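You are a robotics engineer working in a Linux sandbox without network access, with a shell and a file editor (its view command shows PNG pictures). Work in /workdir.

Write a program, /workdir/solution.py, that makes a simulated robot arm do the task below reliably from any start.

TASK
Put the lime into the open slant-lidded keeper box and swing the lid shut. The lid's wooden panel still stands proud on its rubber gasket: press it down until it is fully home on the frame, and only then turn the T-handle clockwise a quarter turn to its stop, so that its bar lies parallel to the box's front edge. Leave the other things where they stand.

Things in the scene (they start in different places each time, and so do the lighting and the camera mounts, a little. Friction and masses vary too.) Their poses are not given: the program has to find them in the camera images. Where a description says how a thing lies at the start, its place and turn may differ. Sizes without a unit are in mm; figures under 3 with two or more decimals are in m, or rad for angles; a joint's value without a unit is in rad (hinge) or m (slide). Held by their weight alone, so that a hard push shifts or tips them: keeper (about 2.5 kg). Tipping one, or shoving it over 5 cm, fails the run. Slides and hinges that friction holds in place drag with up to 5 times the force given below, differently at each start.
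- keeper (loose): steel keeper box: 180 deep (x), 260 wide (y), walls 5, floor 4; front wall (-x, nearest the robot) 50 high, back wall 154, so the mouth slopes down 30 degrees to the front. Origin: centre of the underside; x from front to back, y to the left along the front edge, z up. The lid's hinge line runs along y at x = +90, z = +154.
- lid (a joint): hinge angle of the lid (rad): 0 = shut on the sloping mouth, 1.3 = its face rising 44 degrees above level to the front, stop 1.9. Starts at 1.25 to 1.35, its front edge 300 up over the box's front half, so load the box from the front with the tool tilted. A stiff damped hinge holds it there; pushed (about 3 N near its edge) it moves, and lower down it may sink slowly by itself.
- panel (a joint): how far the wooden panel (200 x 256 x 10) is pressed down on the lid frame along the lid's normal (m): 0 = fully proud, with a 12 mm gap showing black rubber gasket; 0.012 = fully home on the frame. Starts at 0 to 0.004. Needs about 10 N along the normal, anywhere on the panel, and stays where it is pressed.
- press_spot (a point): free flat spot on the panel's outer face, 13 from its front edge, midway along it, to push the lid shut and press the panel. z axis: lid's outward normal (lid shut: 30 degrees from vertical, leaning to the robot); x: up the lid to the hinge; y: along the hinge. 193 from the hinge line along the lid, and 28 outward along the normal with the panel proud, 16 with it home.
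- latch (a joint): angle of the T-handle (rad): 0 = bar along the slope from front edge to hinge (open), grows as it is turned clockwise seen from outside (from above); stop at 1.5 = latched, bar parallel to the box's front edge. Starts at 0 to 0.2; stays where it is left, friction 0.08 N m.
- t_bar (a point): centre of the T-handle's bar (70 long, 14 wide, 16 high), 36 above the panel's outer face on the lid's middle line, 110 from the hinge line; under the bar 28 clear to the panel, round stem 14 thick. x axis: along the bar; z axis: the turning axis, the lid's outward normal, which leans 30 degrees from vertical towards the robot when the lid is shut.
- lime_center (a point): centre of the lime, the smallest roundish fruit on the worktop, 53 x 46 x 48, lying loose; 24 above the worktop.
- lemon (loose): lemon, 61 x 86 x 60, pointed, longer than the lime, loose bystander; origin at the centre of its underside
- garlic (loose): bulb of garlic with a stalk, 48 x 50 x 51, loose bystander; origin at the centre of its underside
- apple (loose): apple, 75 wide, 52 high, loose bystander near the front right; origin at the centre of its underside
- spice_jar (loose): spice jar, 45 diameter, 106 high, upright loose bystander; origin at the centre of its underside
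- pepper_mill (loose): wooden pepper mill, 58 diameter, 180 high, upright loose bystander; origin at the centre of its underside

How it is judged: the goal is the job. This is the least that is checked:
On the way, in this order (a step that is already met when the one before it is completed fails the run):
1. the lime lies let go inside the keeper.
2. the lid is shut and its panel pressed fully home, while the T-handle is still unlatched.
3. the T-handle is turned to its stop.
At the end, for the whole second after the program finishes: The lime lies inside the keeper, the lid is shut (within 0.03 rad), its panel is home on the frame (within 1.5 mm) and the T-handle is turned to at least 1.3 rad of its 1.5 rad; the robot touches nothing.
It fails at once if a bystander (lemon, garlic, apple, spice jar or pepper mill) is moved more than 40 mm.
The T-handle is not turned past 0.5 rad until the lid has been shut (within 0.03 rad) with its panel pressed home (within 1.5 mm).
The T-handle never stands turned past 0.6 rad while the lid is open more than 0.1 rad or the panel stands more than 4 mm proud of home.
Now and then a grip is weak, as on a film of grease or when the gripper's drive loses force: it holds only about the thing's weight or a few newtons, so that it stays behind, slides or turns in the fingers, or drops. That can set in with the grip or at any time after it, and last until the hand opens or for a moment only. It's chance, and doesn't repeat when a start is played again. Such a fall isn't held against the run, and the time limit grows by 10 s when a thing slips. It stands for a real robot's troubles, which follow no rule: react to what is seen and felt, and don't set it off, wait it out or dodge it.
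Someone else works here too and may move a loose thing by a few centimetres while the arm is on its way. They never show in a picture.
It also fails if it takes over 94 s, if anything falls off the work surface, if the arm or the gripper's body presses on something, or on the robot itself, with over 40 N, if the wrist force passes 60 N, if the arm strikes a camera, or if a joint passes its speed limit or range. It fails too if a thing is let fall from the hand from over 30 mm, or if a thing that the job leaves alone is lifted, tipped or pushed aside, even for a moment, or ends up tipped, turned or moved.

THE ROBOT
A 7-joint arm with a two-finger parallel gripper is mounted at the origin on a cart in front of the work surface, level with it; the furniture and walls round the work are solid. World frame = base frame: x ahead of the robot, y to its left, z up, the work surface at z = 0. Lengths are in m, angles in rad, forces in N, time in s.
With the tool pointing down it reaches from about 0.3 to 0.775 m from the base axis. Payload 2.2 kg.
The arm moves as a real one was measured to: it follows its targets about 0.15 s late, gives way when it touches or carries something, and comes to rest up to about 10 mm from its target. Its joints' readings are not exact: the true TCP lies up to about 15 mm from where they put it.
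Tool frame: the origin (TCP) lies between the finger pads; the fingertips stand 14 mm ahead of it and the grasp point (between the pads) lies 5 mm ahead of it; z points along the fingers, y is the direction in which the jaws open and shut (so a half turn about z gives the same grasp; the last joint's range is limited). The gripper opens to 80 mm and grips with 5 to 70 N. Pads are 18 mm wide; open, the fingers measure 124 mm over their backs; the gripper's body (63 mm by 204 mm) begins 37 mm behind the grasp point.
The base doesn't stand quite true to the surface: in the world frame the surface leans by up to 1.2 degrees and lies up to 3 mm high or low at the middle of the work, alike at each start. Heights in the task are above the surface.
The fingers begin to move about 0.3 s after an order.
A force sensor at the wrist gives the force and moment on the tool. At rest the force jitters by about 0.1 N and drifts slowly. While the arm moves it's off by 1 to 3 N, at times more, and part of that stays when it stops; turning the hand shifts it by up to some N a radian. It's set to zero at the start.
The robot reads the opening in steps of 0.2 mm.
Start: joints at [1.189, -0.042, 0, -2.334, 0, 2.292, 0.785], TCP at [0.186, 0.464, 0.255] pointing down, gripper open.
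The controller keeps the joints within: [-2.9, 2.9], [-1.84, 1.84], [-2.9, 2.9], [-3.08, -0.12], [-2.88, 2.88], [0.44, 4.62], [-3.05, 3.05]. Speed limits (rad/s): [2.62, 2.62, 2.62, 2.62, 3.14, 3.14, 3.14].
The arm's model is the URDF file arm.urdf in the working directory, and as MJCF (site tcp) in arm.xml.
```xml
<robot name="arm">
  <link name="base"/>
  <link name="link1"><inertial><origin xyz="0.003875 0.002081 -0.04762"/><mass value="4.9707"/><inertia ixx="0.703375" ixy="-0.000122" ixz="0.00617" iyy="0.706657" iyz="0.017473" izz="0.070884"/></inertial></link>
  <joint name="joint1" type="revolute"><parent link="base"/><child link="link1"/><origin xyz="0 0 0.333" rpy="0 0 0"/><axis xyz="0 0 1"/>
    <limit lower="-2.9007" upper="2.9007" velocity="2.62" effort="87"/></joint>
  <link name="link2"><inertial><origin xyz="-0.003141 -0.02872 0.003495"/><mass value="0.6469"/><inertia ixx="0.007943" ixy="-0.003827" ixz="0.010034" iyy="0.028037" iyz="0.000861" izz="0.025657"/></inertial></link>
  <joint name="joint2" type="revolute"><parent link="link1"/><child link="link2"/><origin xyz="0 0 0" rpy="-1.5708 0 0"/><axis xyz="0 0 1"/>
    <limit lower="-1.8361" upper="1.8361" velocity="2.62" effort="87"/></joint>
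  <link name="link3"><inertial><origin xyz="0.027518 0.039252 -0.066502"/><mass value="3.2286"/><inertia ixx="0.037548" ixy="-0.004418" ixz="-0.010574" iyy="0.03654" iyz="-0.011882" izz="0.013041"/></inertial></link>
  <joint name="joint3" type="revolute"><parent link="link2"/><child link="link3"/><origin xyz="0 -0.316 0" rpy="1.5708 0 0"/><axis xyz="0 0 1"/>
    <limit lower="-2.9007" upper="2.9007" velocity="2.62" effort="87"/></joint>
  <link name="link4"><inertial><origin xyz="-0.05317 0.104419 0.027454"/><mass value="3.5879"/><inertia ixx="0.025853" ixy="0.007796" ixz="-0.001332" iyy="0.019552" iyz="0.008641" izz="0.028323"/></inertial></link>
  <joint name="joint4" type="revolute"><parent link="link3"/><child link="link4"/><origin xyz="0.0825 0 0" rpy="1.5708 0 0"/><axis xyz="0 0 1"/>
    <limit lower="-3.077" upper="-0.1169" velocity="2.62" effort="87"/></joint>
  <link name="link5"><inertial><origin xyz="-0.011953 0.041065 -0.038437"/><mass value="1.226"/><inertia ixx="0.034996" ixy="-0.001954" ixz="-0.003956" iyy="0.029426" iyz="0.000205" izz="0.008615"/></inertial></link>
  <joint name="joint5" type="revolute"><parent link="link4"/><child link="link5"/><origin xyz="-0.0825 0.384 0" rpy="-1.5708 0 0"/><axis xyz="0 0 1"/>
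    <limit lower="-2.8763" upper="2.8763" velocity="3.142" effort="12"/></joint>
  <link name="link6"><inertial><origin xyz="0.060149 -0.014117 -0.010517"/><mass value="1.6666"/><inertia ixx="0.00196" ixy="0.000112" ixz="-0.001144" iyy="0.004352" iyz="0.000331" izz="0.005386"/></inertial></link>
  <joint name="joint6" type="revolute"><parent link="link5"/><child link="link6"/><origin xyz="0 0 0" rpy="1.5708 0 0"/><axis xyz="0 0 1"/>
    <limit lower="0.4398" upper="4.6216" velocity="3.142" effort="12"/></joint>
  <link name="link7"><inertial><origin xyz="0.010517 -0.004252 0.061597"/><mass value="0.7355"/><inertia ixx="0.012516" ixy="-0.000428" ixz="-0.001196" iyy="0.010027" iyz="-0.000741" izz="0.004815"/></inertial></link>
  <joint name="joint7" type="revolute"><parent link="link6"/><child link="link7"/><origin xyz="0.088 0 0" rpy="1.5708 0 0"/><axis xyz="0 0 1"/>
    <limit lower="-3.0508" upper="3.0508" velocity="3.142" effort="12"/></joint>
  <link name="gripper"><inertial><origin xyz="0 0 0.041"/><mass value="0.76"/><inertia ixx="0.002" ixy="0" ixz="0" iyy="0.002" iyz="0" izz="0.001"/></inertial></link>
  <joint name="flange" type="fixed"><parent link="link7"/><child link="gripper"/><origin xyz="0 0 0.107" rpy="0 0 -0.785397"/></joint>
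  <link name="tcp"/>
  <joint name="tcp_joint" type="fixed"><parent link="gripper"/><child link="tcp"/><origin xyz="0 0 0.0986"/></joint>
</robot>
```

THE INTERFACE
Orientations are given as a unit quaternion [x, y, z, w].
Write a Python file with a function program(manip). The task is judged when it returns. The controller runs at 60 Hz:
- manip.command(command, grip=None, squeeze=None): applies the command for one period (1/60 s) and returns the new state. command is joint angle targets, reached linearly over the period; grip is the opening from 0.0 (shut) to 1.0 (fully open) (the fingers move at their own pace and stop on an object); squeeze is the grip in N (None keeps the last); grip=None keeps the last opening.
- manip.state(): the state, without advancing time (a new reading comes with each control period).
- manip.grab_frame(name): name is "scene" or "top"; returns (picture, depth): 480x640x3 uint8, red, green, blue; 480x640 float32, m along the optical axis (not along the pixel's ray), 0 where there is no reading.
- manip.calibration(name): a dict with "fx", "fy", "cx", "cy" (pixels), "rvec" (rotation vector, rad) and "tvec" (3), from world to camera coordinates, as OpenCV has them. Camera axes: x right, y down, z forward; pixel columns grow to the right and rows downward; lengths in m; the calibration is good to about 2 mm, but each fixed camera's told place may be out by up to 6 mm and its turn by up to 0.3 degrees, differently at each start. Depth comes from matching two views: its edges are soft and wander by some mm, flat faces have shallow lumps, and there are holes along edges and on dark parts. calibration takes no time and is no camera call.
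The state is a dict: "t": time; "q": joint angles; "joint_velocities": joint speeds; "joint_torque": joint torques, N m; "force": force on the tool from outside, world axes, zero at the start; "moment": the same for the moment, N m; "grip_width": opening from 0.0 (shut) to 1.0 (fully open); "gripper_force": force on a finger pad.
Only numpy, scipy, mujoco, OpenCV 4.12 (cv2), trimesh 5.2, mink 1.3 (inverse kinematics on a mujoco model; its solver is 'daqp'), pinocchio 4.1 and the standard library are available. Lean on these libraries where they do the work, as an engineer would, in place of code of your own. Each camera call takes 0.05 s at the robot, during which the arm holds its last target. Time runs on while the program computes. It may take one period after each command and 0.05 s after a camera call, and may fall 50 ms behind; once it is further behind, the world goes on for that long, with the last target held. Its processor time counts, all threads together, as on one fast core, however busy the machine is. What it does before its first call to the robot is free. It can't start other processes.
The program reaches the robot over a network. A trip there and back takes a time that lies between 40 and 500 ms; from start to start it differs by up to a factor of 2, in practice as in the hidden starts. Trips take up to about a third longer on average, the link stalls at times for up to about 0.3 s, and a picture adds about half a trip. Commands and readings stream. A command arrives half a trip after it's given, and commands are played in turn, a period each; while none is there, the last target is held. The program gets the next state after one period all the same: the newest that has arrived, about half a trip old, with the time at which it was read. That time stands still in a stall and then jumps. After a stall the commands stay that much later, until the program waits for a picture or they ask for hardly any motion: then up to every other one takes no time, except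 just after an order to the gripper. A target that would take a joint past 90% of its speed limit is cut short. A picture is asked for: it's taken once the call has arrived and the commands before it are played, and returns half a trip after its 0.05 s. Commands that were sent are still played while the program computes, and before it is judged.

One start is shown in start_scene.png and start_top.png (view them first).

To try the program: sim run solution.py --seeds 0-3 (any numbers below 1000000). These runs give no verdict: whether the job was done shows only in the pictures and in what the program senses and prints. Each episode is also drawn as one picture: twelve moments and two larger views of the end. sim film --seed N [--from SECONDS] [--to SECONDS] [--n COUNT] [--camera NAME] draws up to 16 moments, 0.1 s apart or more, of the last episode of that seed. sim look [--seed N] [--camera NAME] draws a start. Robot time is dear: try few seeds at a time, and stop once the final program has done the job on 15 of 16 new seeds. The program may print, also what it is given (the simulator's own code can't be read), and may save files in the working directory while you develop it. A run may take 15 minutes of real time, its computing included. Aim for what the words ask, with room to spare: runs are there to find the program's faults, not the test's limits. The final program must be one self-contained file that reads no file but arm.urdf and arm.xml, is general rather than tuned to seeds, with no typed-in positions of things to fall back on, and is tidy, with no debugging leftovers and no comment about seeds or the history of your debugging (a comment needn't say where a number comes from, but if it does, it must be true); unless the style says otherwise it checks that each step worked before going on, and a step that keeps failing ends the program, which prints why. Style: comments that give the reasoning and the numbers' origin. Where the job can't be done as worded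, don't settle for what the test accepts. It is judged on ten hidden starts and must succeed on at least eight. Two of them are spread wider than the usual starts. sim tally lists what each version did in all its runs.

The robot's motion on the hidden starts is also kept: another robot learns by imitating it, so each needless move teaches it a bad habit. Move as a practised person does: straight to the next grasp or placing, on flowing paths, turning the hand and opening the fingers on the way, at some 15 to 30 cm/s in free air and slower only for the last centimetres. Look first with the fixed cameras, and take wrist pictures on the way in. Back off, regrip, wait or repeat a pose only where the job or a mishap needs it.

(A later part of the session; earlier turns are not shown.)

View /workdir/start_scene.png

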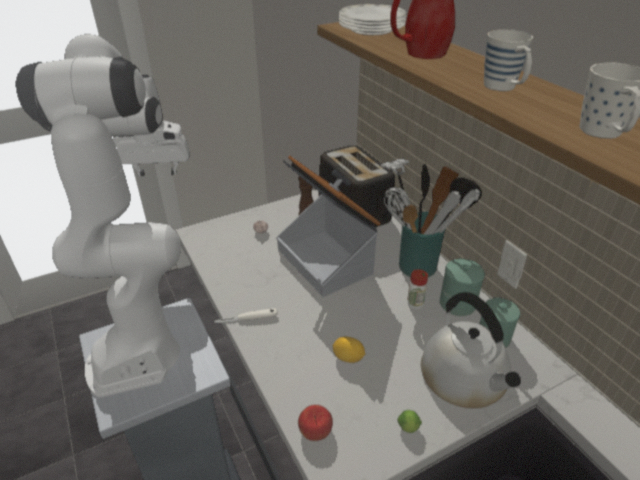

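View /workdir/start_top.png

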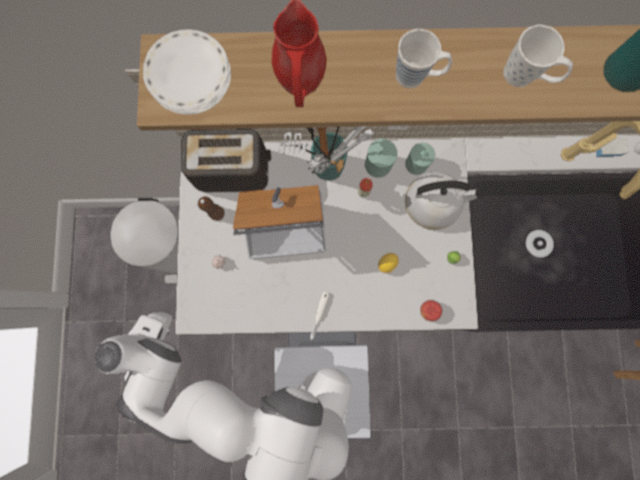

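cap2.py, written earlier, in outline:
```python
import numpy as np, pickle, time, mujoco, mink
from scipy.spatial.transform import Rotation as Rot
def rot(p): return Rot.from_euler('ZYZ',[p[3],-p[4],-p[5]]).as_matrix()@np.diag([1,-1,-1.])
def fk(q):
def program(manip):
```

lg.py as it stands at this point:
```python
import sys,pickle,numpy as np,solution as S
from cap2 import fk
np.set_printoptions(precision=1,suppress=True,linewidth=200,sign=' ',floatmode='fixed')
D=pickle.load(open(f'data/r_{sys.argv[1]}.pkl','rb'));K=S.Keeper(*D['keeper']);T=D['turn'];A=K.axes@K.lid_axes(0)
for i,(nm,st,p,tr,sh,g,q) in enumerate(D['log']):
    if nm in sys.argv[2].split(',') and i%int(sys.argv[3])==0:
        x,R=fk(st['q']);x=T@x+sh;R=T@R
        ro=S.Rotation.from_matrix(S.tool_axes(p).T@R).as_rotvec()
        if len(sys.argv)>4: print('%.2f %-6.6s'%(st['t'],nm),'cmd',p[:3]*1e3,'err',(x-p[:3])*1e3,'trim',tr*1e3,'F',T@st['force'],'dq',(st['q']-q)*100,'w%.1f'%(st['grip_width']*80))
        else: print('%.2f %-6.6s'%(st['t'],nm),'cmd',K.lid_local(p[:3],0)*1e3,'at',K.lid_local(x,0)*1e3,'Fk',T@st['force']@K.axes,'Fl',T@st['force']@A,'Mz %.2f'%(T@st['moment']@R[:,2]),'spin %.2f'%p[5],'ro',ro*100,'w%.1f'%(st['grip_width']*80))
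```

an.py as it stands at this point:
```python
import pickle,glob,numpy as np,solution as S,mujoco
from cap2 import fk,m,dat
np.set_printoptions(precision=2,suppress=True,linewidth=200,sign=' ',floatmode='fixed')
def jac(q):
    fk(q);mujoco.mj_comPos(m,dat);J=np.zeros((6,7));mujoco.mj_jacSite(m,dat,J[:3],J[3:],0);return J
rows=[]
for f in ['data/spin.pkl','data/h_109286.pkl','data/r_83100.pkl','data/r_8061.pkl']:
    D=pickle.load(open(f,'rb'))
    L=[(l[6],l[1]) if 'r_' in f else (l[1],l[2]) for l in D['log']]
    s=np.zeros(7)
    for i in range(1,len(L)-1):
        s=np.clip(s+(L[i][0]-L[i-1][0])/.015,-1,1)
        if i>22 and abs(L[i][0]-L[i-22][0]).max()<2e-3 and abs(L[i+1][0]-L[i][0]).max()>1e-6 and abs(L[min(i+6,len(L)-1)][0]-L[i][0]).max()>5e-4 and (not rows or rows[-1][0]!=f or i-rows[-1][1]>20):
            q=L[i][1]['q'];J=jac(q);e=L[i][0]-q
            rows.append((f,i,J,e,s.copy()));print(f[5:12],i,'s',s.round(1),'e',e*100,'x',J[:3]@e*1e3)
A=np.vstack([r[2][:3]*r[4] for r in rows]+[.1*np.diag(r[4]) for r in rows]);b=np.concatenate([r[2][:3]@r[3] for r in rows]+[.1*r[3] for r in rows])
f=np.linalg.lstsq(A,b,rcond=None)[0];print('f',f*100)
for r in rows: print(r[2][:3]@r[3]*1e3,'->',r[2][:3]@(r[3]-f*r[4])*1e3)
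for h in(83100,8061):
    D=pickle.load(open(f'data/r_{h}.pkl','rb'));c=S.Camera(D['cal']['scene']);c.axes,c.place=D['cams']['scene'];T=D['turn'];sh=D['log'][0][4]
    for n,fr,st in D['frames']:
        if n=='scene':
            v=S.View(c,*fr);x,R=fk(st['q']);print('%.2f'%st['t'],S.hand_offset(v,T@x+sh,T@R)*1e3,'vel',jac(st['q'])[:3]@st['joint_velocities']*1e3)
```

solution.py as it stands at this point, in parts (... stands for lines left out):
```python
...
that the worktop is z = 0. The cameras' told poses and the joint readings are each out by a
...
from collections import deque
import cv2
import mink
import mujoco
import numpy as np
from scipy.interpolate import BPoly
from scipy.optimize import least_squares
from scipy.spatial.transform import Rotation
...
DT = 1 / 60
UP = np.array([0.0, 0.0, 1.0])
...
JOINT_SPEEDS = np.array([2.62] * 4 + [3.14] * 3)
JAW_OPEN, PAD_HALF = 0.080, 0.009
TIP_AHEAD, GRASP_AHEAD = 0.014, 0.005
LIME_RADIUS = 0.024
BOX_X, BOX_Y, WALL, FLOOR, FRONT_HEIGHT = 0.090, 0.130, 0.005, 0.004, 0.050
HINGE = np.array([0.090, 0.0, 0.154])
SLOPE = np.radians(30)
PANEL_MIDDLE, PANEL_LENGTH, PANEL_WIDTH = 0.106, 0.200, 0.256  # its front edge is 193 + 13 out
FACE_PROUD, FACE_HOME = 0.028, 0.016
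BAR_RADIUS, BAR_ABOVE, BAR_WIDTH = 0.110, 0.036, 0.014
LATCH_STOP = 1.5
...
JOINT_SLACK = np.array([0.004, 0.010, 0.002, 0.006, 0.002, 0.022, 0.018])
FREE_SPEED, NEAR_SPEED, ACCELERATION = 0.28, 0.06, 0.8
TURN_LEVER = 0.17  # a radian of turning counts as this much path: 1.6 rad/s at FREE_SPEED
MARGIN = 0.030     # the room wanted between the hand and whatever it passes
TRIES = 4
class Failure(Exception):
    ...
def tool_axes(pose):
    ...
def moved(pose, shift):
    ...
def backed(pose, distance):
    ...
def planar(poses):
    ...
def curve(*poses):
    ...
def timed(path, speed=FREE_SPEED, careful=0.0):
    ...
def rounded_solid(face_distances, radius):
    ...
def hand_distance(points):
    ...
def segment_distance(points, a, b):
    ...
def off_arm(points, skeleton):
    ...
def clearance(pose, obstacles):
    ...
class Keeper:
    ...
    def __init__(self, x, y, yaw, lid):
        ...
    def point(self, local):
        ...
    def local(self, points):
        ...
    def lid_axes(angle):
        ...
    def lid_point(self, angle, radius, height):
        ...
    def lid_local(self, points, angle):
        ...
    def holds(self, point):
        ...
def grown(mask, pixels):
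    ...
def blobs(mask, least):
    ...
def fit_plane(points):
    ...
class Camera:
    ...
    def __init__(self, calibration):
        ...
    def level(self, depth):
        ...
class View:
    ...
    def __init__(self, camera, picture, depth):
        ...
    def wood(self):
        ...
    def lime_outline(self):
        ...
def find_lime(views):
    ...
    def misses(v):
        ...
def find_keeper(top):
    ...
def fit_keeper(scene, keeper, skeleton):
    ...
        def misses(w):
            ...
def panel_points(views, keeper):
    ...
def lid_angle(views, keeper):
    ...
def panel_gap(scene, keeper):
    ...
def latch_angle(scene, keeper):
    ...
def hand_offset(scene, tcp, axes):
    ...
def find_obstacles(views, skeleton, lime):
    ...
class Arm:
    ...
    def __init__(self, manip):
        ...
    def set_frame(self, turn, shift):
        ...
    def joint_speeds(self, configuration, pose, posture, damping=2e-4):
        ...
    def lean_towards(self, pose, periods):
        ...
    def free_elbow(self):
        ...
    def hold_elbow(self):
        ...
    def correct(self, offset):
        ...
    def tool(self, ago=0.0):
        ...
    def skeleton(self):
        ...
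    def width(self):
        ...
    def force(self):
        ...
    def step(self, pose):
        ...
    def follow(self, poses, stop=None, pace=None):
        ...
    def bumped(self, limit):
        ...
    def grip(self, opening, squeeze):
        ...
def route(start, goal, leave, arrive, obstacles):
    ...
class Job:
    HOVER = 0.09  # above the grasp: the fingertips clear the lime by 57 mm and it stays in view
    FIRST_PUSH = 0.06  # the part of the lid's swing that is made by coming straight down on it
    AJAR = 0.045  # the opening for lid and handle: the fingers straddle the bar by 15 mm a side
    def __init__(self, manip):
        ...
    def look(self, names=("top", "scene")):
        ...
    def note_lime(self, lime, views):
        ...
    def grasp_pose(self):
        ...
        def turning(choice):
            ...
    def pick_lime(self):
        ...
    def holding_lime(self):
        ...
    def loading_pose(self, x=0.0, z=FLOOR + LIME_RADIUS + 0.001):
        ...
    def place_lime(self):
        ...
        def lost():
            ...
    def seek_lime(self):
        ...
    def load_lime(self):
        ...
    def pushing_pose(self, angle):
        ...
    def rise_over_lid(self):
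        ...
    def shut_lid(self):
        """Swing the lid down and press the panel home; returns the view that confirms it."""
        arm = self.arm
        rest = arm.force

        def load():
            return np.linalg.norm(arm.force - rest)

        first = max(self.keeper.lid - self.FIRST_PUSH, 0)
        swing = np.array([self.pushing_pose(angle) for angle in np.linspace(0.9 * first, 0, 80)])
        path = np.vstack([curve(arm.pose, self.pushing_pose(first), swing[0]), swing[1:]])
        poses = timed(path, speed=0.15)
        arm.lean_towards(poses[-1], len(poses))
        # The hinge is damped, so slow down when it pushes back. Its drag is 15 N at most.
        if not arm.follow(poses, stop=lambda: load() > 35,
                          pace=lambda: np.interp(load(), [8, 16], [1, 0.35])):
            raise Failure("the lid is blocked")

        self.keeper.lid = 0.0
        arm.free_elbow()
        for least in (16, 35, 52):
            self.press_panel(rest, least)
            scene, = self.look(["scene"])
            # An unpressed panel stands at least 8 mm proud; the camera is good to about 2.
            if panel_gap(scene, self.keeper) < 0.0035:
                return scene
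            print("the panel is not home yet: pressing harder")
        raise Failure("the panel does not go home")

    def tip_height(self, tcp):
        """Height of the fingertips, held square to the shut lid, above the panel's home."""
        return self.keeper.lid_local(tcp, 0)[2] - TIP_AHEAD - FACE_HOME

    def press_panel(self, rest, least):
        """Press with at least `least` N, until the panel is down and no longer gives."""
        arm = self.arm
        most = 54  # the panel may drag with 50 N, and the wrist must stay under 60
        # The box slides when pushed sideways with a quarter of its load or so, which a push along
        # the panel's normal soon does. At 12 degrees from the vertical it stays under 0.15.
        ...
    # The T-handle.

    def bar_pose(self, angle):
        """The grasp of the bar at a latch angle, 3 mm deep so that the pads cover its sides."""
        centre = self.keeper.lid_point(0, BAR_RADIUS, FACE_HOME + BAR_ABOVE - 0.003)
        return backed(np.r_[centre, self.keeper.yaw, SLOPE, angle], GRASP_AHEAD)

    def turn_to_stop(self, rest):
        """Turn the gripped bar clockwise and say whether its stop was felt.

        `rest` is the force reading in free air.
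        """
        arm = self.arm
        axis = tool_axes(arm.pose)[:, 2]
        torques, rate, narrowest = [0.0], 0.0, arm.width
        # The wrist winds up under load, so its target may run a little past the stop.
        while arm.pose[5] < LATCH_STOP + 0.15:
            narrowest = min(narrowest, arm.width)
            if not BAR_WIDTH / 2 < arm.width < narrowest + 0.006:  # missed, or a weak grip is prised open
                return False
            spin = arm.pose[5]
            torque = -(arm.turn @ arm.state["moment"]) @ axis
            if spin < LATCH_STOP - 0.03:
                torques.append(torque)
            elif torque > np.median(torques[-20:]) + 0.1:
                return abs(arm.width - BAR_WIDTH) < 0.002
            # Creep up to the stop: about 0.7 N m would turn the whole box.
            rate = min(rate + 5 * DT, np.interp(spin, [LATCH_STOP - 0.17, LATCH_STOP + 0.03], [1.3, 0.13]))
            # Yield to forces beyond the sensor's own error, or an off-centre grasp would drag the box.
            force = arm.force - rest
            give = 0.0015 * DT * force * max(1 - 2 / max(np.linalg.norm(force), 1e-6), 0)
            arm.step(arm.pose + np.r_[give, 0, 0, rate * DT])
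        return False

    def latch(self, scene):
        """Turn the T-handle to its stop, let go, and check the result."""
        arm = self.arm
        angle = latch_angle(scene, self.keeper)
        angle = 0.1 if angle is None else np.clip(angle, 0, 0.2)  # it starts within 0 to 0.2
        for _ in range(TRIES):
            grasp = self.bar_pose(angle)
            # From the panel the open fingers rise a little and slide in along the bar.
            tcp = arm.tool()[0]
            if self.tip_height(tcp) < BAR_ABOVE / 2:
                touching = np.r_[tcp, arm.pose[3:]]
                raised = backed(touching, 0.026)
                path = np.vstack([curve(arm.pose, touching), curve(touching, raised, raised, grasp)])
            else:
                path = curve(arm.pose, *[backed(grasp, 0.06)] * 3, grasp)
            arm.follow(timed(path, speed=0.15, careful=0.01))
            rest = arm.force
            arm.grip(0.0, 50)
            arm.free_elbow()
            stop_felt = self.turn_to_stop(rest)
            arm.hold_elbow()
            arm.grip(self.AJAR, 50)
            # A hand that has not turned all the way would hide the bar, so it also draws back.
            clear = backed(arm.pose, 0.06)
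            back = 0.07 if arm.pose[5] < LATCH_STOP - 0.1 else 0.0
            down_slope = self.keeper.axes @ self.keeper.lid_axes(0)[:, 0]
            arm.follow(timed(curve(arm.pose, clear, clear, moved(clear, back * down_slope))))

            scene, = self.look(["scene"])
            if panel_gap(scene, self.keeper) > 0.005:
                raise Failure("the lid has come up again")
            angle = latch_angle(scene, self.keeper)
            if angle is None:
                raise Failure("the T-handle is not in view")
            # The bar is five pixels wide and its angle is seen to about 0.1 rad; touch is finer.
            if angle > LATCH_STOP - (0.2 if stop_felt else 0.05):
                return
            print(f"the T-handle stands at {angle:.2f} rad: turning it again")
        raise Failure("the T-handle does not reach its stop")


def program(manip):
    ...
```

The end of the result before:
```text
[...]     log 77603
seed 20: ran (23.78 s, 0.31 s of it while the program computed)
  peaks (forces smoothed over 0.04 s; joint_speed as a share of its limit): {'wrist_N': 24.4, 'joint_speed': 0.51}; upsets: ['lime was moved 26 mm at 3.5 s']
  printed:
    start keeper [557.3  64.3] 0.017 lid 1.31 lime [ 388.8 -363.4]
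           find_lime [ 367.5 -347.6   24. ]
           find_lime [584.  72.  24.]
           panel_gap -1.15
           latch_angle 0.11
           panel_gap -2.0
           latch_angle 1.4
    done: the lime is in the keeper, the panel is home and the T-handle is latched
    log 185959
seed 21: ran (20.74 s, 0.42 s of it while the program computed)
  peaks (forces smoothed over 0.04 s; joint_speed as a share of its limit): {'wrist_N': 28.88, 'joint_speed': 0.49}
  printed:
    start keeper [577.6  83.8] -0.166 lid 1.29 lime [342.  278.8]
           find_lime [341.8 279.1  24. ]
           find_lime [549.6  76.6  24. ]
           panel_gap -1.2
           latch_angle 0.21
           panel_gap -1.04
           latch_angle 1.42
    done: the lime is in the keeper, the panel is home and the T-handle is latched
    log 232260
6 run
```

```bash
cd /workdir; cat > sm.py <<'E'
import sys,pickle,numpy as np,solution as S,cv2,itertools
from cap2 import fk
ims=[]
for h in sys.argv[1:]:
    D=pickle.load(open(f'data/r_{h}.pkl','rb'));K=S.Keeper(*D['keeper']);T=D['turn'];A=K.axes@K.lid_axes(0);o=[]
    for nm,g in itertools.groupby(D['log'],lambda l:l[0]):
        g=list(g);F=np.array([l[1]['force'] for l in g])
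        if nm!='grip': o.append('%s %.0f'%(nm[:5],np.linalg.norm(F-F[0],axis=1).max()))
        if nm=='turn_to_stop':
            x=(T@fk(g[-1][1]['q'])[1][:,0])@A;tq=[-(l[1]['moment']@fk(l[1]['q'])[1][:,2]) for l in g]
            o.append('hand %.2f cmd %.2f drag %.2f end %.2f'%(np.arctan2(-x[1],-x[0]),g[-1][2][5],np.median(tq),tq[-1]))
        if nm=='press_panel':
            n=np.array([K.lid_local(T@fk(l[1]['q'])[0]+l[4],0)[2] for l in g]);f=(F-F[0])@A[:,2]
            o.append('travel %.1f gap %.1f'%((n[np.argmax(f>3.5)]-n[-1])*1e3,n[-1]*1e3-30))
    print(h,' | '.join(o))
    c=S.Camera(D['cal']['scene']);c.axes,c.place=D['cams']['scene'];cal=D['cal']['scene'];p=(K.point([0,0,.09])-c.place)@c.axes;uv=(p[0]/p[2]*cal['fx']+cal['cx'],p[1]/p[2]*cal['fy']+cal['cy'])
    fr=[x for x in D['frames'] if x[0]=='scene'];t=[l[1]['t'] for l in D['log'] if l[0]=='shut_lid'][0]
    im=np.hstack([cv2.resize(cv2.getRectSubPix(f[1][0],(130,130),uv),(240,240),interpolation=cv2.INTER_CUBIC) for f in([x for x in fr if x[2]['t']<=t][-1],fr[-1])])[...,::-1].copy()
    cv2.putText(im,h,(5,15),0,.5,(0,0,255));ims.append(im)
while len(ims)%4: ims.append(ims[0]*0)
cv2.imwrite('a.png',np.vstack([np.hstack(ims[i:i+4]) for i in range(0,len(ims),4)]))
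E
python sm.py 226376 2517 107886 181451 77603 185959 232260 207560 167709 151128 105834 232689; python lg.py 77603 shut_lid,press_panel 8 | cut -c1-140|tail -22
```

View /workdir/a.png

```bash
cd /workdir; sim film --seed 7 --from 5.5 --to 9.5 --n 12
```

```text
226376 pick_ 4 | place 5 | rise_ 5 | shut_ 8 | press 22 | travel 11.5 gap 2.8 | latch 37 | turn_ 8 | hand 1.61 cmd 1.65 drag 0.10 end 0.09 | latch 3
2517 pick_ 6 | place 6 | rise_ 5 | shut_ 4 | press 22 | travel 11.9 gap 0.4 | latch 28 | turn_ 7 | hand 1.49 cmd 1.57 drag 0.18 end 0.34 | latch 2
107886 pick_ 6 | place 6 | rise_ 5 | shut_ 8 | press 16 | travel 9.8 gap 0.8 | latch 23 | turn_ 9 | hand 1.49 cmd 1.55 drag 0.20 end 0.40 | latch 2
181451 pick_ 4 | place 4 | rise_ 5 | shut_ 8 | press 18 | travel 10.6 gap 3.9 | latch 29 | turn_ 6 | hand 1.53 cmd 1.63 drag 0.28 end 0.41 | latch 2
77603 pick_ 5 | place 4 | rise_ 4 | shut_ 10 | press 23 | travel 10.3 gap 2.3 | latch 42 | turn_ 8 | hand 1.47 cmd 1.56 drag 0.15 end 0.29 | latch 2
185959 pick_ 8 | place 4 | rise_ 5 | shut_ 6 | press 20 | travel 9.6 gap 3.7 | latch 26 | turn_ 8 | hand 1.50 cmd 1.59 drag 0.45 end 0.59 | latch 2
232260 pick_ 3 | place 5 | rise_ 4 | shut_ 8 | press 21 | travel 10.2 gap -1.6 | latch 30 | turn_ 8 | hand 1.59 cmd 1.63 drag 0.09 end 0.25 | latch 2
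207560 pick_ 4 | place 4 | rise_ 5 | shut_ 9 | press 20 | travel 11.8 gap -1.1 | latch 31 | turn_ 8 | hand 1.53 cmd 1.59 drag 0.38 end 0.51 | latch 2
167709 pick_ 5 | place 7 | rise_ 4 | shut_ 8 | press 18 | travel 12.0 gap 1.3 | latch 31 | turn_ 7 | hand 1.54 cmd 1.63 drag 0.20 end 0.34 | latch 2
151128 pick_ 4 | place 4 | rise_ 4 | shut_ 9 | press 20 | travel 11.3 gap 0.2 | latch 29 | turn_ 11 | hand 1.52 cmd 1.59 drag 0.14 end 0.28 | latch 3
105834 pick_ 4 | place 5 | rise_ 4 | shut_ 7 | press 20 | travel 11.6 gap 1.6 | latch 31 | turn_ 7 | hand 1.51 cmd 1.58 drag 0.06 end 0.17 | latch 3
232689 pick_ 6 | place 4 | pick_ 5 | place 4 | rise_ 4 | shut_ 9 | press 15 | travel 10.7 gap 2.5 | latch 30 | turn_ 10 | hand 1.61 cmd 1.65 drag 0.27 end 0.26 | latch 3
13.68 shut_l cmd [ 83.6  -2.8 170.2] at [  42.5    3.4  181.2] Fk [ 3.4  0.5  6.5] Fl [-6.2  0.5  3.9] Mz -0.07 spin 0.43 ro [-1.4 -6.2 -0.3
13.82 shut_l cmd [100.5  -3.3 161.1] at [  59.7    3.1  176.0] Fk [ 2.4  0.6  4.8] Fl [-4.5  0.6  2.9] Mz -0.05 spin 0.43 ro [-1.0 -6.1 -0.5
13.95 shut_l cmd [116.5  -3.7 150.3] at [  78.4    2.7  167.9] Fk [ 3.2  4.2  3.8] Fl [-4.7  4.2  1.7] Mz -0.07 spin 0.43 ro [-0.5 -6.1 -0.6
14.07 shut_l cmd [129.1  -3.8 139.9] at [  95.5    1.7  159.1] Fk [ 5.9  3.1  2.6] Fl [-6.4  3.1 -0.7] Mz -0.13 spin 0.40 ro [ 1.6 -6.1 -0.5
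14.22 shut_l cmd [139.9  -3.8 129.4] at [116.0  -1.6 148.0] Fk [ 3.6  2.1  3.8] Fl [-5.0  2.1  1.5] Mz -0.14 spin 0.34 ro [ 4.3 -6.3 -0.5] w
14.34 shut_l cmd [149.8  -3.6 118.1] at [131.4  -3.6 137.0] Fk [ 3.7  0.5  3.4] Fl [-5.0  0.5  1.1] Mz -0.12 spin 0.29 ro [ 6.2 -7.1 -0.6] w
14.48 shut_l cmd [158.6  -3.4 106.1] at [143.0  -4.2 125.8] Fk [ 3.0  1.5  4.1] Fl [-4.6  1.5  2.0] Mz -0.12 spin 0.24 ro [ 8.0 -7.1 -1.2] w
14.62 shut_l cmd [166.5  -3.1  93.4] at [152.5  -4.6 115.4] Fk [ 2.5  1.5  4.0] Fl [-4.2  1.5  2.2] Mz -0.11 spin 0.18 ro [ 9.2 -7.1 -0.9] w
14.75 shut_l cmd [173.3  -2.8  80.2] at [162.0  -4.9 104.3] Fk [ 1.3  0.4  3.8] Fl [-3.0  0.4  2.6] Mz -0.11 spin 0.13 ro [ 9.8 -7.1 -0.2] w
14.79 shut_l cmd [179.1  -2.4  66.3] at [164.8  -4.9 100.7] Fk [ 2.0  0.2  5.1] Fl [-4.3  0.2  3.4] Mz -0.11 spin 0.08 ro [11.6 -8.2 -0.1] w
15.02 shut_l cmd [183.7  -1.9  51.9] at [177.4  -4.1  81.9] Fk [ 1.2  0.5  3.3] Fl [-2.7  0.5  2.3] Mz -0.10 spin 0.03 ro [ 9.9 -6.5 -0.2] w
15.15 shut_l cmd [185.9  -1.6  43.4] at [179.9  -3.6  75.0] Fk [ 1.7  0.5  3.5] Fl [-3.2  0.5  2.2] Mz -0.08 spin 0.00 ro [ 9.6 -6.0 -0.1] w
15.28 press_ cmd [187.7  -1.6  40.4] at [182.3  -2.8  66.4] Fk [ 0.7 -1.6  4.8] Fl [-3.0 -1.6  3.7] Mz -0.08 spin 0.00 ro [ 7.3 -4.8  0.3] w
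15.30 press_ cmd [190.7  -2.2  37.1] at [182.6  -2.6  65.0] Fk [ 1.0 -1.8  4.1] Fl [-2.9 -1.8  3.0] Mz -0.08 spin 0.00 ro [ 6.9 -4.6  0.4] w
15.30 press_ cmd [193.7  -2.8  33.7] at [182.6  -2.6  65.0] Fk [ 1.0 -1.8  4.1] Fl [-2.9 -1.8  3.0] Mz -0.08 spin 0.00 ro [ 6.9 -4.6  0.4] w
15.68 press_ cmd [197.5  -3.5  30.4] at [187.4  -0.8  42.0] Fk [-4.7 -3.3  7.9] Fl [ 0.2 -3.3  9.2] Mz -0.02 spin 0.00 ro [ 1.1 -0.6 -0.1] w
15.80 press_ cmd [202.3  -4.7  27.1] at [187.5  -0.8  42.0] Fk [-3.6 -2.5  7.1] Fl [-0.5 -2.5  7.9] Mz -0.01 spin 0.00 ro [ 1.1 -0.6 -0.0] w
15.95 press_ cmd [206.8  -5.4  23.7] at [187.7  -0.9  41.8] Fk [-2.8 -1.9  9.3] Fl [-2.2 -1.9  9.4] Mz -0.06 spin 0.00 ro [ 1.2 -0.4  0.1] w
16.08 press_ cmd [210.3  -5.7  20.4] at [188.0  -1.0  40.6] Fk [  0.4   0.5  10.9] Fl [-5.8  0.5  9.3] Mz -0.10 spin 0.00 ro [ 1.4  0.3  0.1
16.22 press_ cmd [212.3  -5.3  17.0] at [188.5  -1.0  38.5] Fk [  3.1   1.0  12.5] Fl [-8.9  1.0  9.2] Mz -0.29 spin 0.00 ro [ 1.8  1.3 -0.3
16.36 press_ cmd [213.4  -4.6  13.7] at [190.2  -1.2  35.6] Fk [  3.6   1.2  13.3] Fl [-9.8  1.2  9.7] Mz -0.31 spin 0.00 ro [ 2.1  2.1 -0.6
16.48 press_ cmd [214.4  -4.2  10.4] at [193.5  -1.6  32.4] Fk [ 0.7 -1.0 23.5] Fl [-12.4  -1.0  20.0] Mz -0.43 spin 0.00 ro [ 2.1  2.3 -0.8
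```

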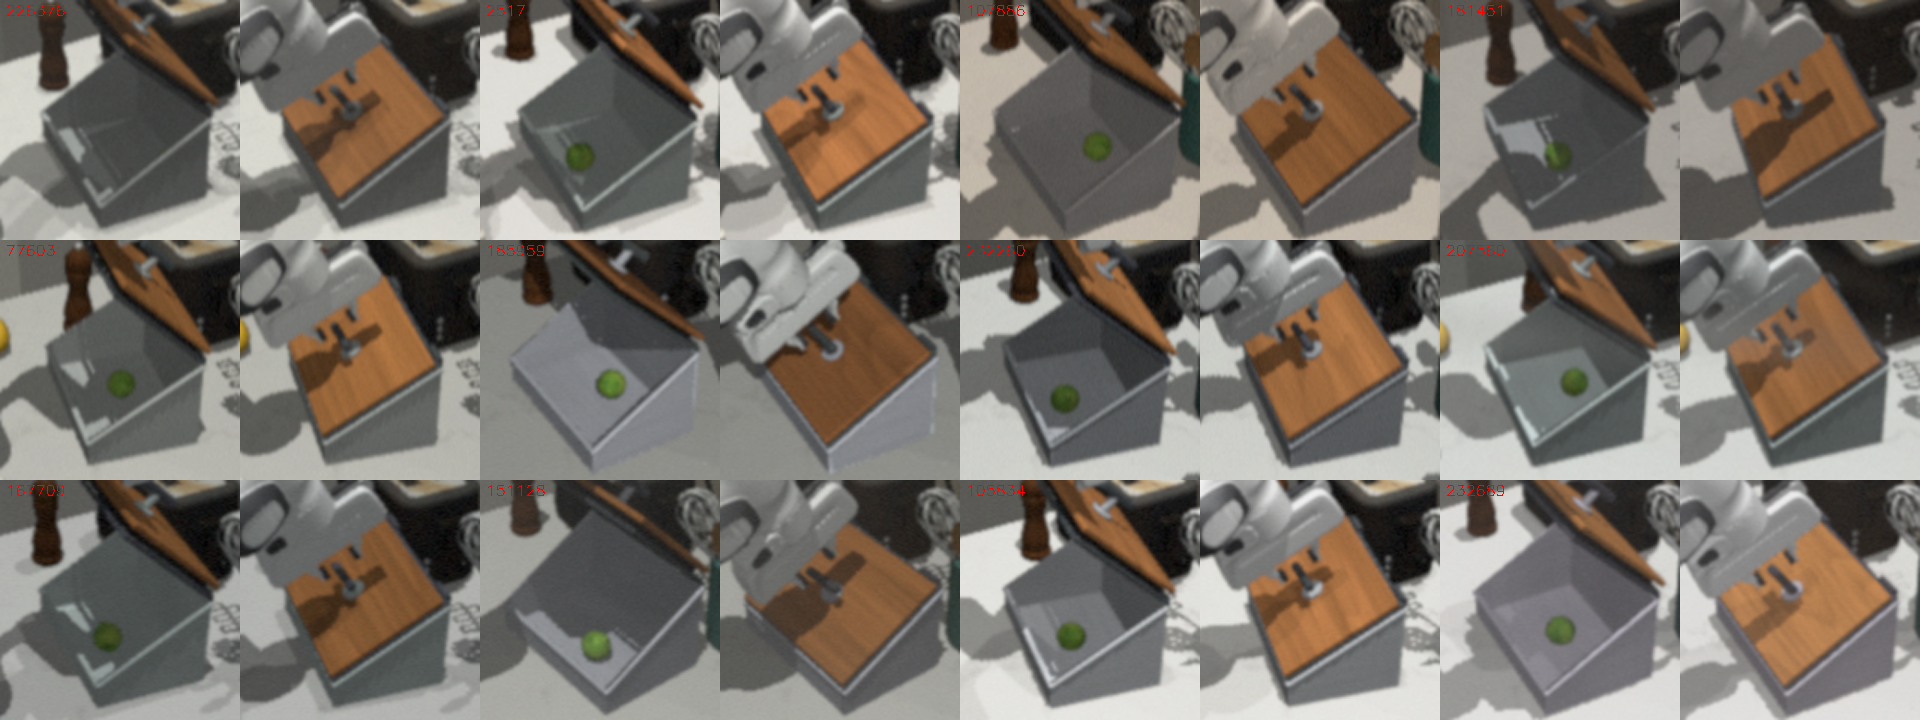

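```text
picture: /workdir/pics/part_0_7.png
```

View /workdir/pics/part_0_7.png

```bash
cd /workdir; python lg.py 226376 place_lime 6 w | tail -14 | cut -c1-75,95-200; python lg.py 185959 pick_lime 5 w | tail -12 | cut -c1-75,95-125; sed -n '/^class Job/,$p' solution.py
```

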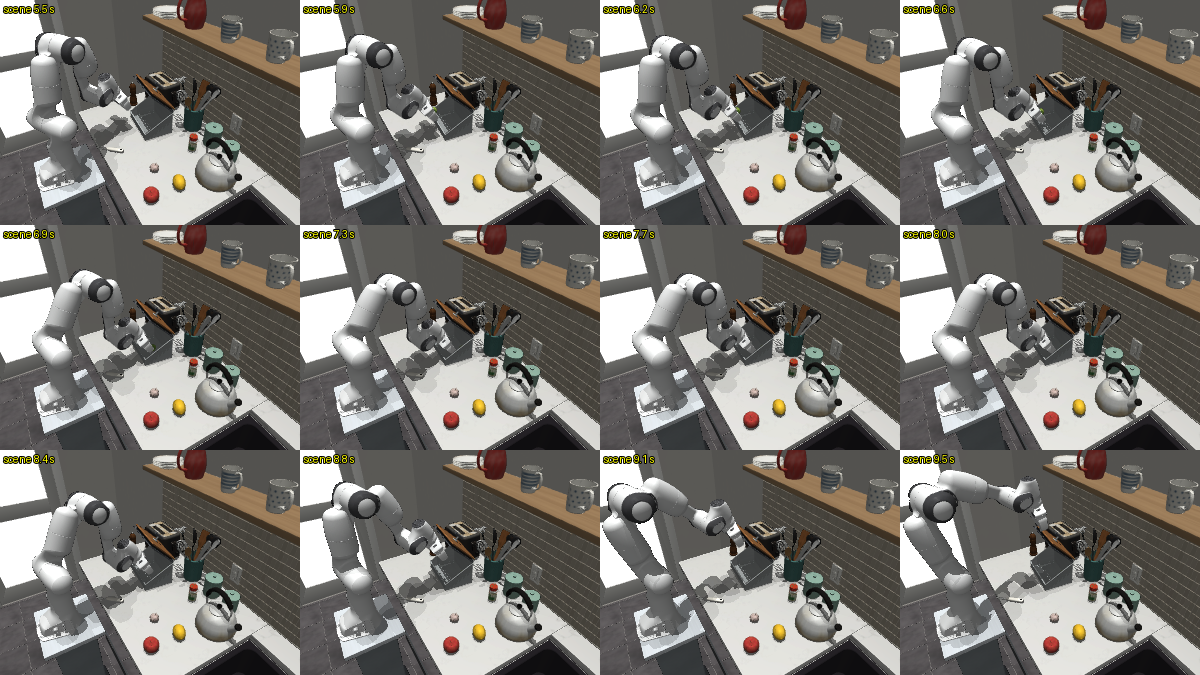

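```text
5.48 place_ cmd [ 441.4  200.7  141.9] err [-12.8  49.5   1.2] trim [ 0.0  1.7 -1.1] dq [ 12.1  -4.0  -1.4   7.9  -0.0 -24.7  -7.4] w45.5
5.58 place_ cmd [ 450.8  176.9  138.6] err [-18.5  47.4   2.9] trim [ 0.0  0.9 -1.5] dq [ 12.4  -6.6  -1.5   4.2  -0.0 -22.6  -4.8] w45.5
5.68 place_ cmd [ 459.9  157.7  135.0] err [-23.4  41.2   3.4] trim [ 0.0  3.6 -2.2] dq [ 11.7  -7.9  -1.5   0.3  -0.0 -18.5  -1.2] w45.5
5.78 place_ cmd [ 467.8  146.6  131.7] err [-24.9  30.4   3.9] trim [ 0.0  2.5  0.2] dq [  9.6  -8.0  -1.5  -2.9  -0.0 -13.3   1.6] w45.5
5.88 place_ cmd [ 472.8  143.2  129.3] err [-21.5  12.9   3.1] trim [ 0.0  2.5  1.4] dq [ 5.9 -6.9 -1.5 -4.9 -0.1 -8.2  2.9] w45.5
6.12 place_ cmd [ 467.7  146.0  126.0] err [-4.5 -5.7 -0.1] trim [ 0.0  0.0 -0.8] dq [ 1.2 -2.7 -1.6 -2.1  0.0 -4.1  1.2] w45.5
6.24 place_ cmd [ 473.7  143.4  122.2] err [-8.3 -0.7  3.1] trim [ 0.0  0.0  0.0] dq [ 2.1 -4.0 -1.2 -3.1  0.0 -3.9  2.2] w45.5
6.34 place_ cmd [ 486.0  138.6  113.8] err [-20.0   4.8  11.3] trim [ 0.0  1.5  0.3] dq [ 3.6 -8.0 -1.1 -6.9  0.0 -3.7  3.5] w45.5
6.44 place_ cmd [ 504.1  132.8  100.0] err [-35.0   9.5  24.4] trim [ 0.0  0.9  0.7] dq [  5.2 -13.8  -1.1 -12.5   0.0  -3.5   4.9] w45.5
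6.53 place_ cmd [ 524.4  128.4   82.1] err [-48.7  10.5  39.5] trim [ 0.0  1.1  0.6] dq [  5.9 -20.0  -1.1 -18.4  -0.0  -3.3   5.6] w45.5
6.64 place_ cmd [ 539.8  126.9   66.4] err [-48.3   4.4  45.3] trim [ 0.0  2.1  2.7] dq [  4.5 -21.5  -1.1 -19.9  -0.0  -3.1   4.5] w46.0
6.73 place_ cmd [ 549.1  126.9   55.9] err [-41.1  -1.5  42.6] trim [ 0.0  4.1  1.1] dq [  3.1 -19.5  -1.1 -18.2  -0.0  -3.0   3.3] w52.6
6.83 place_ cmd [ 553.6  127.1   50.6] err [-27.9  -5.5  29.3] trim [ 0.0  4.0 -0.3] dq [  1.7 -13.8  -1.1 -13.1  -0.0  -3.0   2.2] w62.1
6.93 place_ cmd [ 555.2  127.3   48.5] err [-16.5  -6.1  13.0] trim [ 0.0  2.7 -0.8] dq [ 1.2 -7.7 -1.1 -7.6 -0.0 -3.0  1.6] w66.2
5.25 pick_l cmd [ 386.4 -360.4  109.2] err [ 22.3 -17.2   4.7] trim [ 0.0  2.6  0.4] dq [  1.8  11.6  -0.8
5.33 pick_l cmd [ 380.2 -356.2  103.7] err [ 25.2 -19.6   9.0] trim [ 0.0  4.9  0.9] dq [  1.9  11.3  -0.8
5.41 pick_l cmd [ 374.4 -352.3   94.9] err [ 25.7 -20.4  14.8] trim [ 0.0  3.5 -0.4] dq [  1.9   9.5  -0.8
5.49 pick_l cmd [ 370.0 -349.3   80.8] err [ 22.8 -18.8  24.2] trim [ 0.0  2.0  0.1] dq [  1.8   4.3  -0.8
5.58 pick_l cmd [ 368.2 -348.1   66.0] err [ 17.1 -14.9  33.0] trim [ 0.0  0.9  0.8] dq [  1.6  -2.1  -0.8
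5.67 pick_l cmd [ 367.7 -347.8   55.4] err [ 8.9 -8.6 33.1] trim [ 0.0  0.0  3.0] dq [  1.4  -5.8  -0.8   
5.75 pick_l cmd [ 367.6 -347.7   49.6] err [-0.2 -0.7 24.5] trim [ 0.0  0.0  1.8] dq [  1.3  -6.6  -0.8   
5.83 pick_l cmd [ 367.5 -347.7   44.6] err [-6.2  4.9 14.9] trim [ 0.0  0.0 -1.1] dq [ 1.2 -5.9 -0.8 -0.9 
5.92 pick_l cmd [ 367.5 -347.6   39.6] err [-7.1  5.9  8.6] trim [ 0.0  0.0 -1.1] dq [ 1.2 -4.7 -0.8 -1.9 
5.99 pick_l cmd [ 367.5 -347.6   34.6] err [-6.6  5.5  8.7] trim [ 0.0  0.0 -0.1] dq [ 1.2 -4.6 -0.8 -2.2 
6.08 pick_l cmd [ 367.5 -347.6   29.6] err [-5.8  4.7  9.7] trim [ 0.0  0.0 -0.1] dq [ 1.2 -4.8 -0.8 -2.4 
6.17 pick_l cmd [ 367.5 -347.6   27.0] err [-5.1  4.1  9.7] trim [ 0.0  0.0  1.1] dq [ 1.2 -4.7 -0.8 -2.3 
class Job:
    HOVER = 0.09  # above the grasp: the fingertips clear the lime by 57 mm and it stays in view
    FIRST_PUSH = 0.06  # the part of the lid's swing that is made by coming straight down on it
    AJAR = 0.045  # the opening for lid and handle: the fingers straddle the bar by 15 mm a side

    def __init__(self, manip):
        """Survey the worktop while the arm still stands clear of it."""
        self.manip, self.arm = manip, Arm(manip)
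        self.cameras = {name: Camera(manip.calibration(name)) for name in ("top", "scene")}
        frames = {name: manip.grab_frame(name) for name in self.cameras}
        self.cameras["top"].level(frames["top"][1])
        self.arm.set_frame(*self.cameras["scene"].level(frames["scene"][1]))
        top, scene = (View(self.cameras[name], *frames[name]) for name in ("top", "scene"))
        self.arm.correct(hand_offset(scene, *self.arm.tool()))
        self.parked = self.arm.pose

        # A thing that both cameras see tells how far the top one is out; the lime does so best.
        from_above = find_keeper(top)
        self.keeper = fit_keeper(scene, from_above, self.arm.skeleton())
        pair = find_lime([scene]), find_lime([top])
        if pair[0] is None or pair[1] is None:
            pair = self.keeper.origin, from_above.origin
        self.cameras["top"].place += pair[0] - pair[1]
        views = [View(self.cameras["top"], *frames["top"]), scene]
        self.lime = find_lime(views)
        if self.lime is None:
            raise Failure("the lime is not in view")
        self.obstacles = find_obstacles(views, self.arm.skeleton(), self.lime)

    def look(self, names=("top", "scene")):
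        """Take pictures and bring the hand's and the keeper's places up to date.

        The scene picture comes last, when the arm has had most time to settle.
        """
        views = [View(self.cameras[name], *self.manip.grab_frame(name)) for name in names]
        self.arm.state = self.manip.state()
        # The arm is still settling, and the picture is about 0.09 s older than this reading.
        self.arm.correct(hand_offset(views[-1], *self.arm.tool(ago=0.09)))
        self.keeper = fit_keeper(views[-1], self.keeper, self.arm.skeleton())
        return views

    # The lime.

    def note_lime(self, lime, views):
        """Take up a new place of the lime, and of the low things that lie round it."""
        fresh = find_obstacles(views, self.arm.skeleton(), lime)
        fresh = fresh[(np.linalg.norm(fresh - lime, axis=1) < 0.15) & (fresh[:, 2] < 0.07)]
        kept = self.obstacles[np.linalg.norm((self.obstacles - lime) * [1, 1, 0.7], axis=1) > 0.036]
        self.lime, self.obstacles = lime, np.vstack([kept, fresh])

    def grasp_pose(self):
        """The grasp with room round it that needs least turning and leaves the lime in view."""
        heading = np.arctan2(self.lime[1], self.lime[0])
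        near = self.obstacles[np.linalg.norm((self.obstacles - self.lime)[:, :2], axis=1) < 0.22]
        sight = np.linspace(self.lime, self.cameras["scene"].place, 50)[2:16]
        now = self.arm.pose

        def turning(choice):
            tilt, spin = choice
            return abs(spin) + abs(spin - now[5]) + 1.5 * (abs(tilt) + abs(tilt - now[4]))

        best, least = None, np.inf
        choices = [(tilt, spin) for tilt in (0, 0.25, 0.5, -0.3) for spin in np.linspace(-1.6, 1.6, 17)]
        for choice in sorted(choices, key=turning):
            if turning(choice) >= least:
                break
            # The pads close 2 mm below the lime's middle, so that it is cradled, not squeezed down.
            pose = backed(np.r_[self.lime, heading, choice], GRASP_AHEAD - 0.002)
            hover = backed(pose, self.HOVER)
            room = min(clearance(p, near) for p in np.linspace(pose, hover, 3))
            hidden = hand_distance((sight - hover[:3]) @ tool_axes(hover)).min() < 0.01
            # Each centimetre of room that is lacking weighs as much as 3 rad of turning.
            cost = turning(choice) + 300 * max(MARGIN - room, 0) + 2.0 * hidden
            if cost < least and room > -0.003:
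                best, least = pose, cost
        if best is None:
            raise Failure("there is no room to grasp the lime where it lies")
        return best

    def pick_lime(self):
        """Go to the lime and close on it; says whether it is in the fingers."""
        arm = self.arm
        arm.opening = JAW_OPEN
        hover = backed(self.grasp_pose(), self.HOVER)
        if np.linalg.norm(hover[:3] - arm.pose[:3]) > 0.02:
            rise = max(hover[2] - arm.pose[2], 0) * UP
            arm.follow(timed(route(arm.pose, hover, rise, 0.03 * UP, self.obstacles)))

        # The lime, or a neighbour of it, may have been moved meanwhile.
        views = self.look()
        lime = find_lime(views)
        if lime is not None:
            out_of_line = np.linalg.norm(lime - self.lime) > 0.08
            self.note_lime(lime, views)
            if out_of_line:
                return False
        grasp = self.grasp_pose()
        down = planar(curve(arm.pose, backed(grasp, 0.08), backed(grasp, 0.06), grasp))
        if not arm.follow(timed(down, careful=0.025), stop=arm.bumped(8)):
            print("a finger met something on the way down to the lime")
            return False
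        arm.grip(0.0, 25)
        return self.holding_lime()

    def holding_lime(self):
        return 0.033 < self.arm.width < 0.060  # the lime is 46 to 53 mm across, and gives a little

    def loading_pose(self, x=0.0, z=FLOOR + LIME_RADIUS + 0.001):
        """The grasp point at x and z in the keeper, with the gripper's body centred in its width.

        By default the lime is just over the middle of the floor. Tilted 35 degrees, the hand
        then passes midway between the front wall and the lid's edge.
        """
        pose = planar(np.r_[self.keeper.point([x, 0, z]), self.keeper.yaw, np.radians(35), 0])
        aside = self.keeper.local(backed(pose, 0.05)[:3])[1] * self.keeper.axes[:, 1]
        return planar(backed(moved(pose, -aside), GRASP_AHEAD))

    def place_lime(self):
        """Carry the lime in and let go of it on the box's floor; False if it slips on the way."""
        arm = self.arm

        def lost():
            return not self.holding_lime()

        mouth = self.loading_pose(-BOX_X - 0.005, FRONT_HEIGHT + 0.075)
        lift = -0.14 * tool_axes(arm.pose)[:, 2]
        carry = route(arm.pose, mouth, lift, self.keeper.axes @ [-0.02, 0, 0.01], self.obstacles)
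        if not arm.follow(timed(carry), stop=lost):
            return False
        for _ in range(TRIES):
            # The hand has only 23 mm each side between the walls, so look before going in.
            self.look(["scene"])
            place, touched = self.loading_pose(), arm.bumped(8)
            arrived = arm.follow(timed(planar(curve(arm.pose, backed(place, 0.07), place)), careful=0.025),
                                 stop=lambda: lost() or touched())
            short = np.linalg.norm(arm.tool()[0] - place[:3])
            if lost() and short > 0.07:  # it fell near the front wall, on either side of it
                return False
            if arrived or lost() or short < 0.02:
                arm.grip(0.070, 25)
                return True
            print("the hand met something on its way into the keeper: trying again")
            arm.follow(timed(planar(curve(arm.pose, backed(place, 0.13)))))
        raise Failure("the way into the keeper is blocked")

    def seek_lime(self):
        """After a miss or a slip: find where the lime has come to rest."""
        arm = self.arm
        arm.opening = JAW_OPEN
        rise = LIME_RADIUS + self.HOVER - arm.pose[2]
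        if rise > 0.01:
            arm.grip(JAW_OPEN, 25)
            arm.follow(timed(curve(arm.pose, backed(arm.pose, rise))))
        before = None
        for _ in range(40):
            views = self.look()
            lime = find_lime(views)
            if lime is None:
                # The arm may be hiding it: draw aside a little, towards where it started.
                if np.linalg.norm(arm.pose[:3] - self.parked[:3]) < 0.03:
                    raise Failure("the lime is nowhere in view")
                away = route(arm.pose, self.parked, [-0.06, 0, 0.06], 0 * UP, self.obstacles)
                arm.follow(timed(away[np.linalg.norm(away[:, :3] - arm.pose[:3], axis=1) < 0.2]))
            elif before is not None and np.linalg.norm(lime - before) < 0.004:
                self.note_lime(lime, views)
                return
            before = lime
        raise Failure("the lime does not come to rest")

    def load_lime(self):
        """Get the lime into the keeper; ends with the hand poised over the lid."""
        for _ in range(TRIES + 1):
            if self.keeper.holds(self.lime) or self.pick_lime() and self.place_lime():
                self.rise_over_lid()
                views = self.look()
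                self.keeper.lid = lid_angle(views, self.keeper)
                lime = find_lime(views)
                # The box's near wall hides part of its floor; a lime outside would show.
                if lime is None or self.keeper.holds(lime):
                    return
            print("the lime is not in the keeper: looking for it")
            self.seek_lime()
        raise Failure("the lime could not be brought into the keeper")

    # The lid.

    def pushing_pose(self, angle):
        """The fingertips on the panel near its front edge, with the lid at `angle`.

        The box slides easily, so the push should stay near the vertical. The tips therefore
        start a little towards the hinge and end a little towards the edge, 20 mm from it:
        their friction on the wood then takes up the sideways part of the push.
        """
        share = np.clip(angle / 1.3, 0, 1)
        radius = 0.186 - 0.015 * share
        tilt = SLOPE - 0.35 * share
        corner = PAD_HALF * abs(np.sin(angle - SLOPE + tilt))  # a slanting tip touches with its edge
        tip = self.keeper.lid_point(angle, radius, FACE_PROUD + corner)
        square = np.r_[tip, self.keeper.yaw, tilt, 0]
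        return backed(square + min(2 * share, 1) * (planar(square) - square), TIP_AHEAD)

    def rise_over_lid(self):
        """One sweep out of the box and round the lid's front edge, narrowing the fingers."""
        arm, keeper = self.arm, self.keeper
        over = moved(self.pushing_pose(keeper.lid - self.FIRST_PUSH), 0.04 * UP)
        front = moved(over, keeper.axes @ [-0.12, 0, 0.03])
        if keeper.holds(arm.pose[:3]):
            out = backed(self.loading_pose(), 0.17)
            path = planar(curve(arm.pose, out, (out + front) / 2, front,
                                moved(over, keeper.axes @ [-0.04, 0, 0.04]), over))
        else:
            path = route(arm.pose, over, 0.1 * UP, front[:3] - over[:3], self.obstacles)
        for pose in timed(path):
            if pose[2] > 0.11:  # well clear of the lime
                arm.opening = self.AJAR
            arm.step(pose)

    def shut_lid(self):
        """Swing the lid down and press the panel home; returns the view that confirms it."""
        arm = self.arm
        rest = arm.force

        def load():
            return np.linalg.norm(arm.force - rest)

        first = max(self.keeper.lid - self.FIRST_PUSH, 0)
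        swing = np.array([self.pushing_pose(angle) for angle in np.linspace(0.9 * first, 0, 80)])
        path = np.vstack([curve(arm.pose, self.pushing_pose(first), swing[0]), swing[1:]])
        poses = timed(path, speed=0.15)
        arm.lean_towards(poses[-1], len(poses))
        # The hinge is damped, so slow down when it pushes back. Its drag is 15 N at most.
        if not arm.follow(poses, stop=lambda: load() > 35,
                          pace=lambda: np.interp(load(), [8, 16], [1, 0.35])):
            raise Failure("the lid is blocked")

        self.keeper.lid = 0.0
        arm.free_elbow()
        for least in (16, 35, 52):
            self.press_panel(rest, least)
            scene, = self.look(["scene"])
            # An unpressed panel stands at least 8 mm proud; the camera is good to about 2.
            if panel_gap(scene, self.keeper) < 0.0035:
                return scene
            print("the panel is not home yet: pressing harder")
        raise Failure("the panel does not go home")

    def tip_height(self, tcp):
        """Height of the fingertips, held square to the shut lid, above the panel's home."""
        return self.keeper.lid_local(tcp, 0)[2] - TIP_AHEAD - FACE_HOME

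    def press_panel(self, rest, least):
        """Press with at least `least` N, until the panel is down and no longer gives."""
        arm = self.arm
        most = 54  # the panel may drag with 50 N, and the wrist must stay under 60
        # The box slides when pushed sideways with a quarter of its load or so, which a push along
        # the panel's normal soon does. At 12 degrees from the vertical it stays under 0.15.
        line = self.keeper.axes @ [-np.sin(np.radians(12)), 0, np.cos(np.radians(12))]
        down_slope, _, normal = (self.keeper.axes @ self.keeper.lid_axes(0)).T
        gaps, pushes = [], []
        for _ in range(round(8 / DT)):
            force, tcp = arm.force - rest, arm.tool()[0]
            push, gap = force @ line, self.tip_height(tcp)
            gaps.append(gap)
            pushes.append(push)
            # Sliding, the panel takes a steady force. Seated, the force climbs within a millimetre.
            climb = push - pushes[np.argmax(np.array(gaps) < gap + 0.001)]
            seated = gap < 0.004 and push > least and climb > 6
            if seated or gap < -0.007 or np.linalg.norm(force) > most - 1:
                return
            # The force is felt 0.3 s late, so ease off towards the limit. The arm is about three
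            # times softer across the fingers than along them, so its target has to move as far
            # down the slope as into the panel; feedback takes out the side force that is left.
            speed = min(0.025, 0.001 * (most + 2 - push))
            aside = speed * down_slope + 0.003 * (force - (force @ normal) / (line @ normal) * line)
            if self.keeper.lid_local(tcp, 0)[0] > 0.200:  # the tips are slipping towards the edge
                aside = 0 * aside
            arm.step(moved(arm.pose, (aside - speed * normal) * DT))

    # The T-handle.

    def bar_pose(self, angle):
        """The grasp of the bar at a latch angle, 3 mm deep so that the pads cover its sides."""
        centre = self.keeper.lid_point(0, BAR_RADIUS, FACE_HOME + BAR_ABOVE - 0.003)
        return backed(np.r_[centre, self.keeper.yaw, SLOPE, angle], GRASP_AHEAD)

    def turn_to_stop(self, rest):
        """Turn the gripped bar clockwise and say whether its stop was felt.

        `rest` is the force reading in free air.
        """
        arm = self.arm
        axis = tool_axes(arm.pose)[:, 2]
        torques, rate, narrowest = [0.0], 0.0, arm.width
        # The wrist winds up under load, so its target may run a little past the stop.
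        while arm.pose[5] < LATCH_STOP + 0.15:
            narrowest = min(narrowest, arm.width)
            if not BAR_WIDTH / 2 < arm.width < narrowest + 0.006:  # missed, or a weak grip is prised open
                return False
            spin = arm.pose[5]
            torque = -(arm.turn @ arm.state["moment"]) @ axis
            if spin < LATCH_STOP - 0.03:
                torques.append(torque)
            elif torque > np.median(torques[-20:]) + 0.1:
                return abs(arm.width - BAR_WIDTH) < 0.002
            # Creep up to the stop: about 0.7 N m would turn the whole box.
            rate = min(rate + 5 * DT, np.interp(spin, [LATCH_STOP - 0.17, LATCH_STOP + 0.03], [1.3, 0.13]))
            # Yield to forces beyond the sensor's own error, or an off-centre grasp would drag the box.
            force = arm.force - rest
            give = 0.0015 * DT * force * max(1 - 2 / max(np.linalg.norm(force), 1e-6), 0)
            arm.step(arm.pose + np.r_[give, 0, 0, rate * DT])
        return False

    def latch(self, scene):
        """Turn the T-handle to its stop, let go, and check the result."""
        arm = self.arm
        angle = latch_angle(scene, self.keeper)
        angle = 0.1 if angle is None else np.clip(angle, 0, 0.2)  # it starts within 0 to 0.2
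        for _ in range(TRIES):
            grasp = self.bar_pose(angle)
            # From the panel the open fingers rise a little and slide in along the bar.
            tcp = arm.tool()[0]
            if self.tip_height(tcp) < BAR_ABOVE / 2:
                touching = np.r_[tcp, arm.pose[3:]]
                raised = backed(touching, 0.026)
                path = np.vstack([curve(arm.pose, touching), curve(touching, raised, raised, grasp)])
            else:
                path = curve(arm.pose, *[backed(grasp, 0.06)] * 3, grasp)
            arm.follow(timed(path, speed=0.15, careful=0.01))
            rest = arm.force
            arm.grip(0.0, 50)
            arm.free_elbow()
            stop_felt = self.turn_to_stop(rest)
            arm.hold_elbow()
            arm.grip(self.AJAR, 50)
            # A hand that has not turned all the way would hide the bar, so it also draws back.
            clear = backed(arm.pose, 0.06)
            back = 0.07 if arm.pose[5] < LATCH_STOP - 0.1 else 0.0
            down_slope = self.keeper.axes @ self.keeper.lid_axes(0)[:, 0]
            arm.follow(timed(curve(arm.pose, clear, clear, moved(clear, back * down_slope))))

            scene, = self.look(["scene"])
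            if panel_gap(scene, self.keeper) > 0.005:
                raise Failure("the lid has come up again")
            angle = latch_angle(scene, self.keeper)
            if angle is None:
                raise Failure("the T-handle is not in view")
            # The bar is five pixels wide and its angle is seen to about 0.1 rad; touch is finer.
            if angle > LATCH_STOP - (0.2 if stop_felt else 0.05):
                return
            print(f"the T-handle stands at {angle:.2f} rad: turning it again")
        raise Failure("the T-handle does not reach its stop")


def program(manip):
    try:
        job = Job(manip)
        job.load_lime()
        job.latch(job.shut_lid())
        print("done: the lime is in the keeper, the panel is home and the T-handle is latched")
    except Failure as failure:
        print("stopped:", failure)
```

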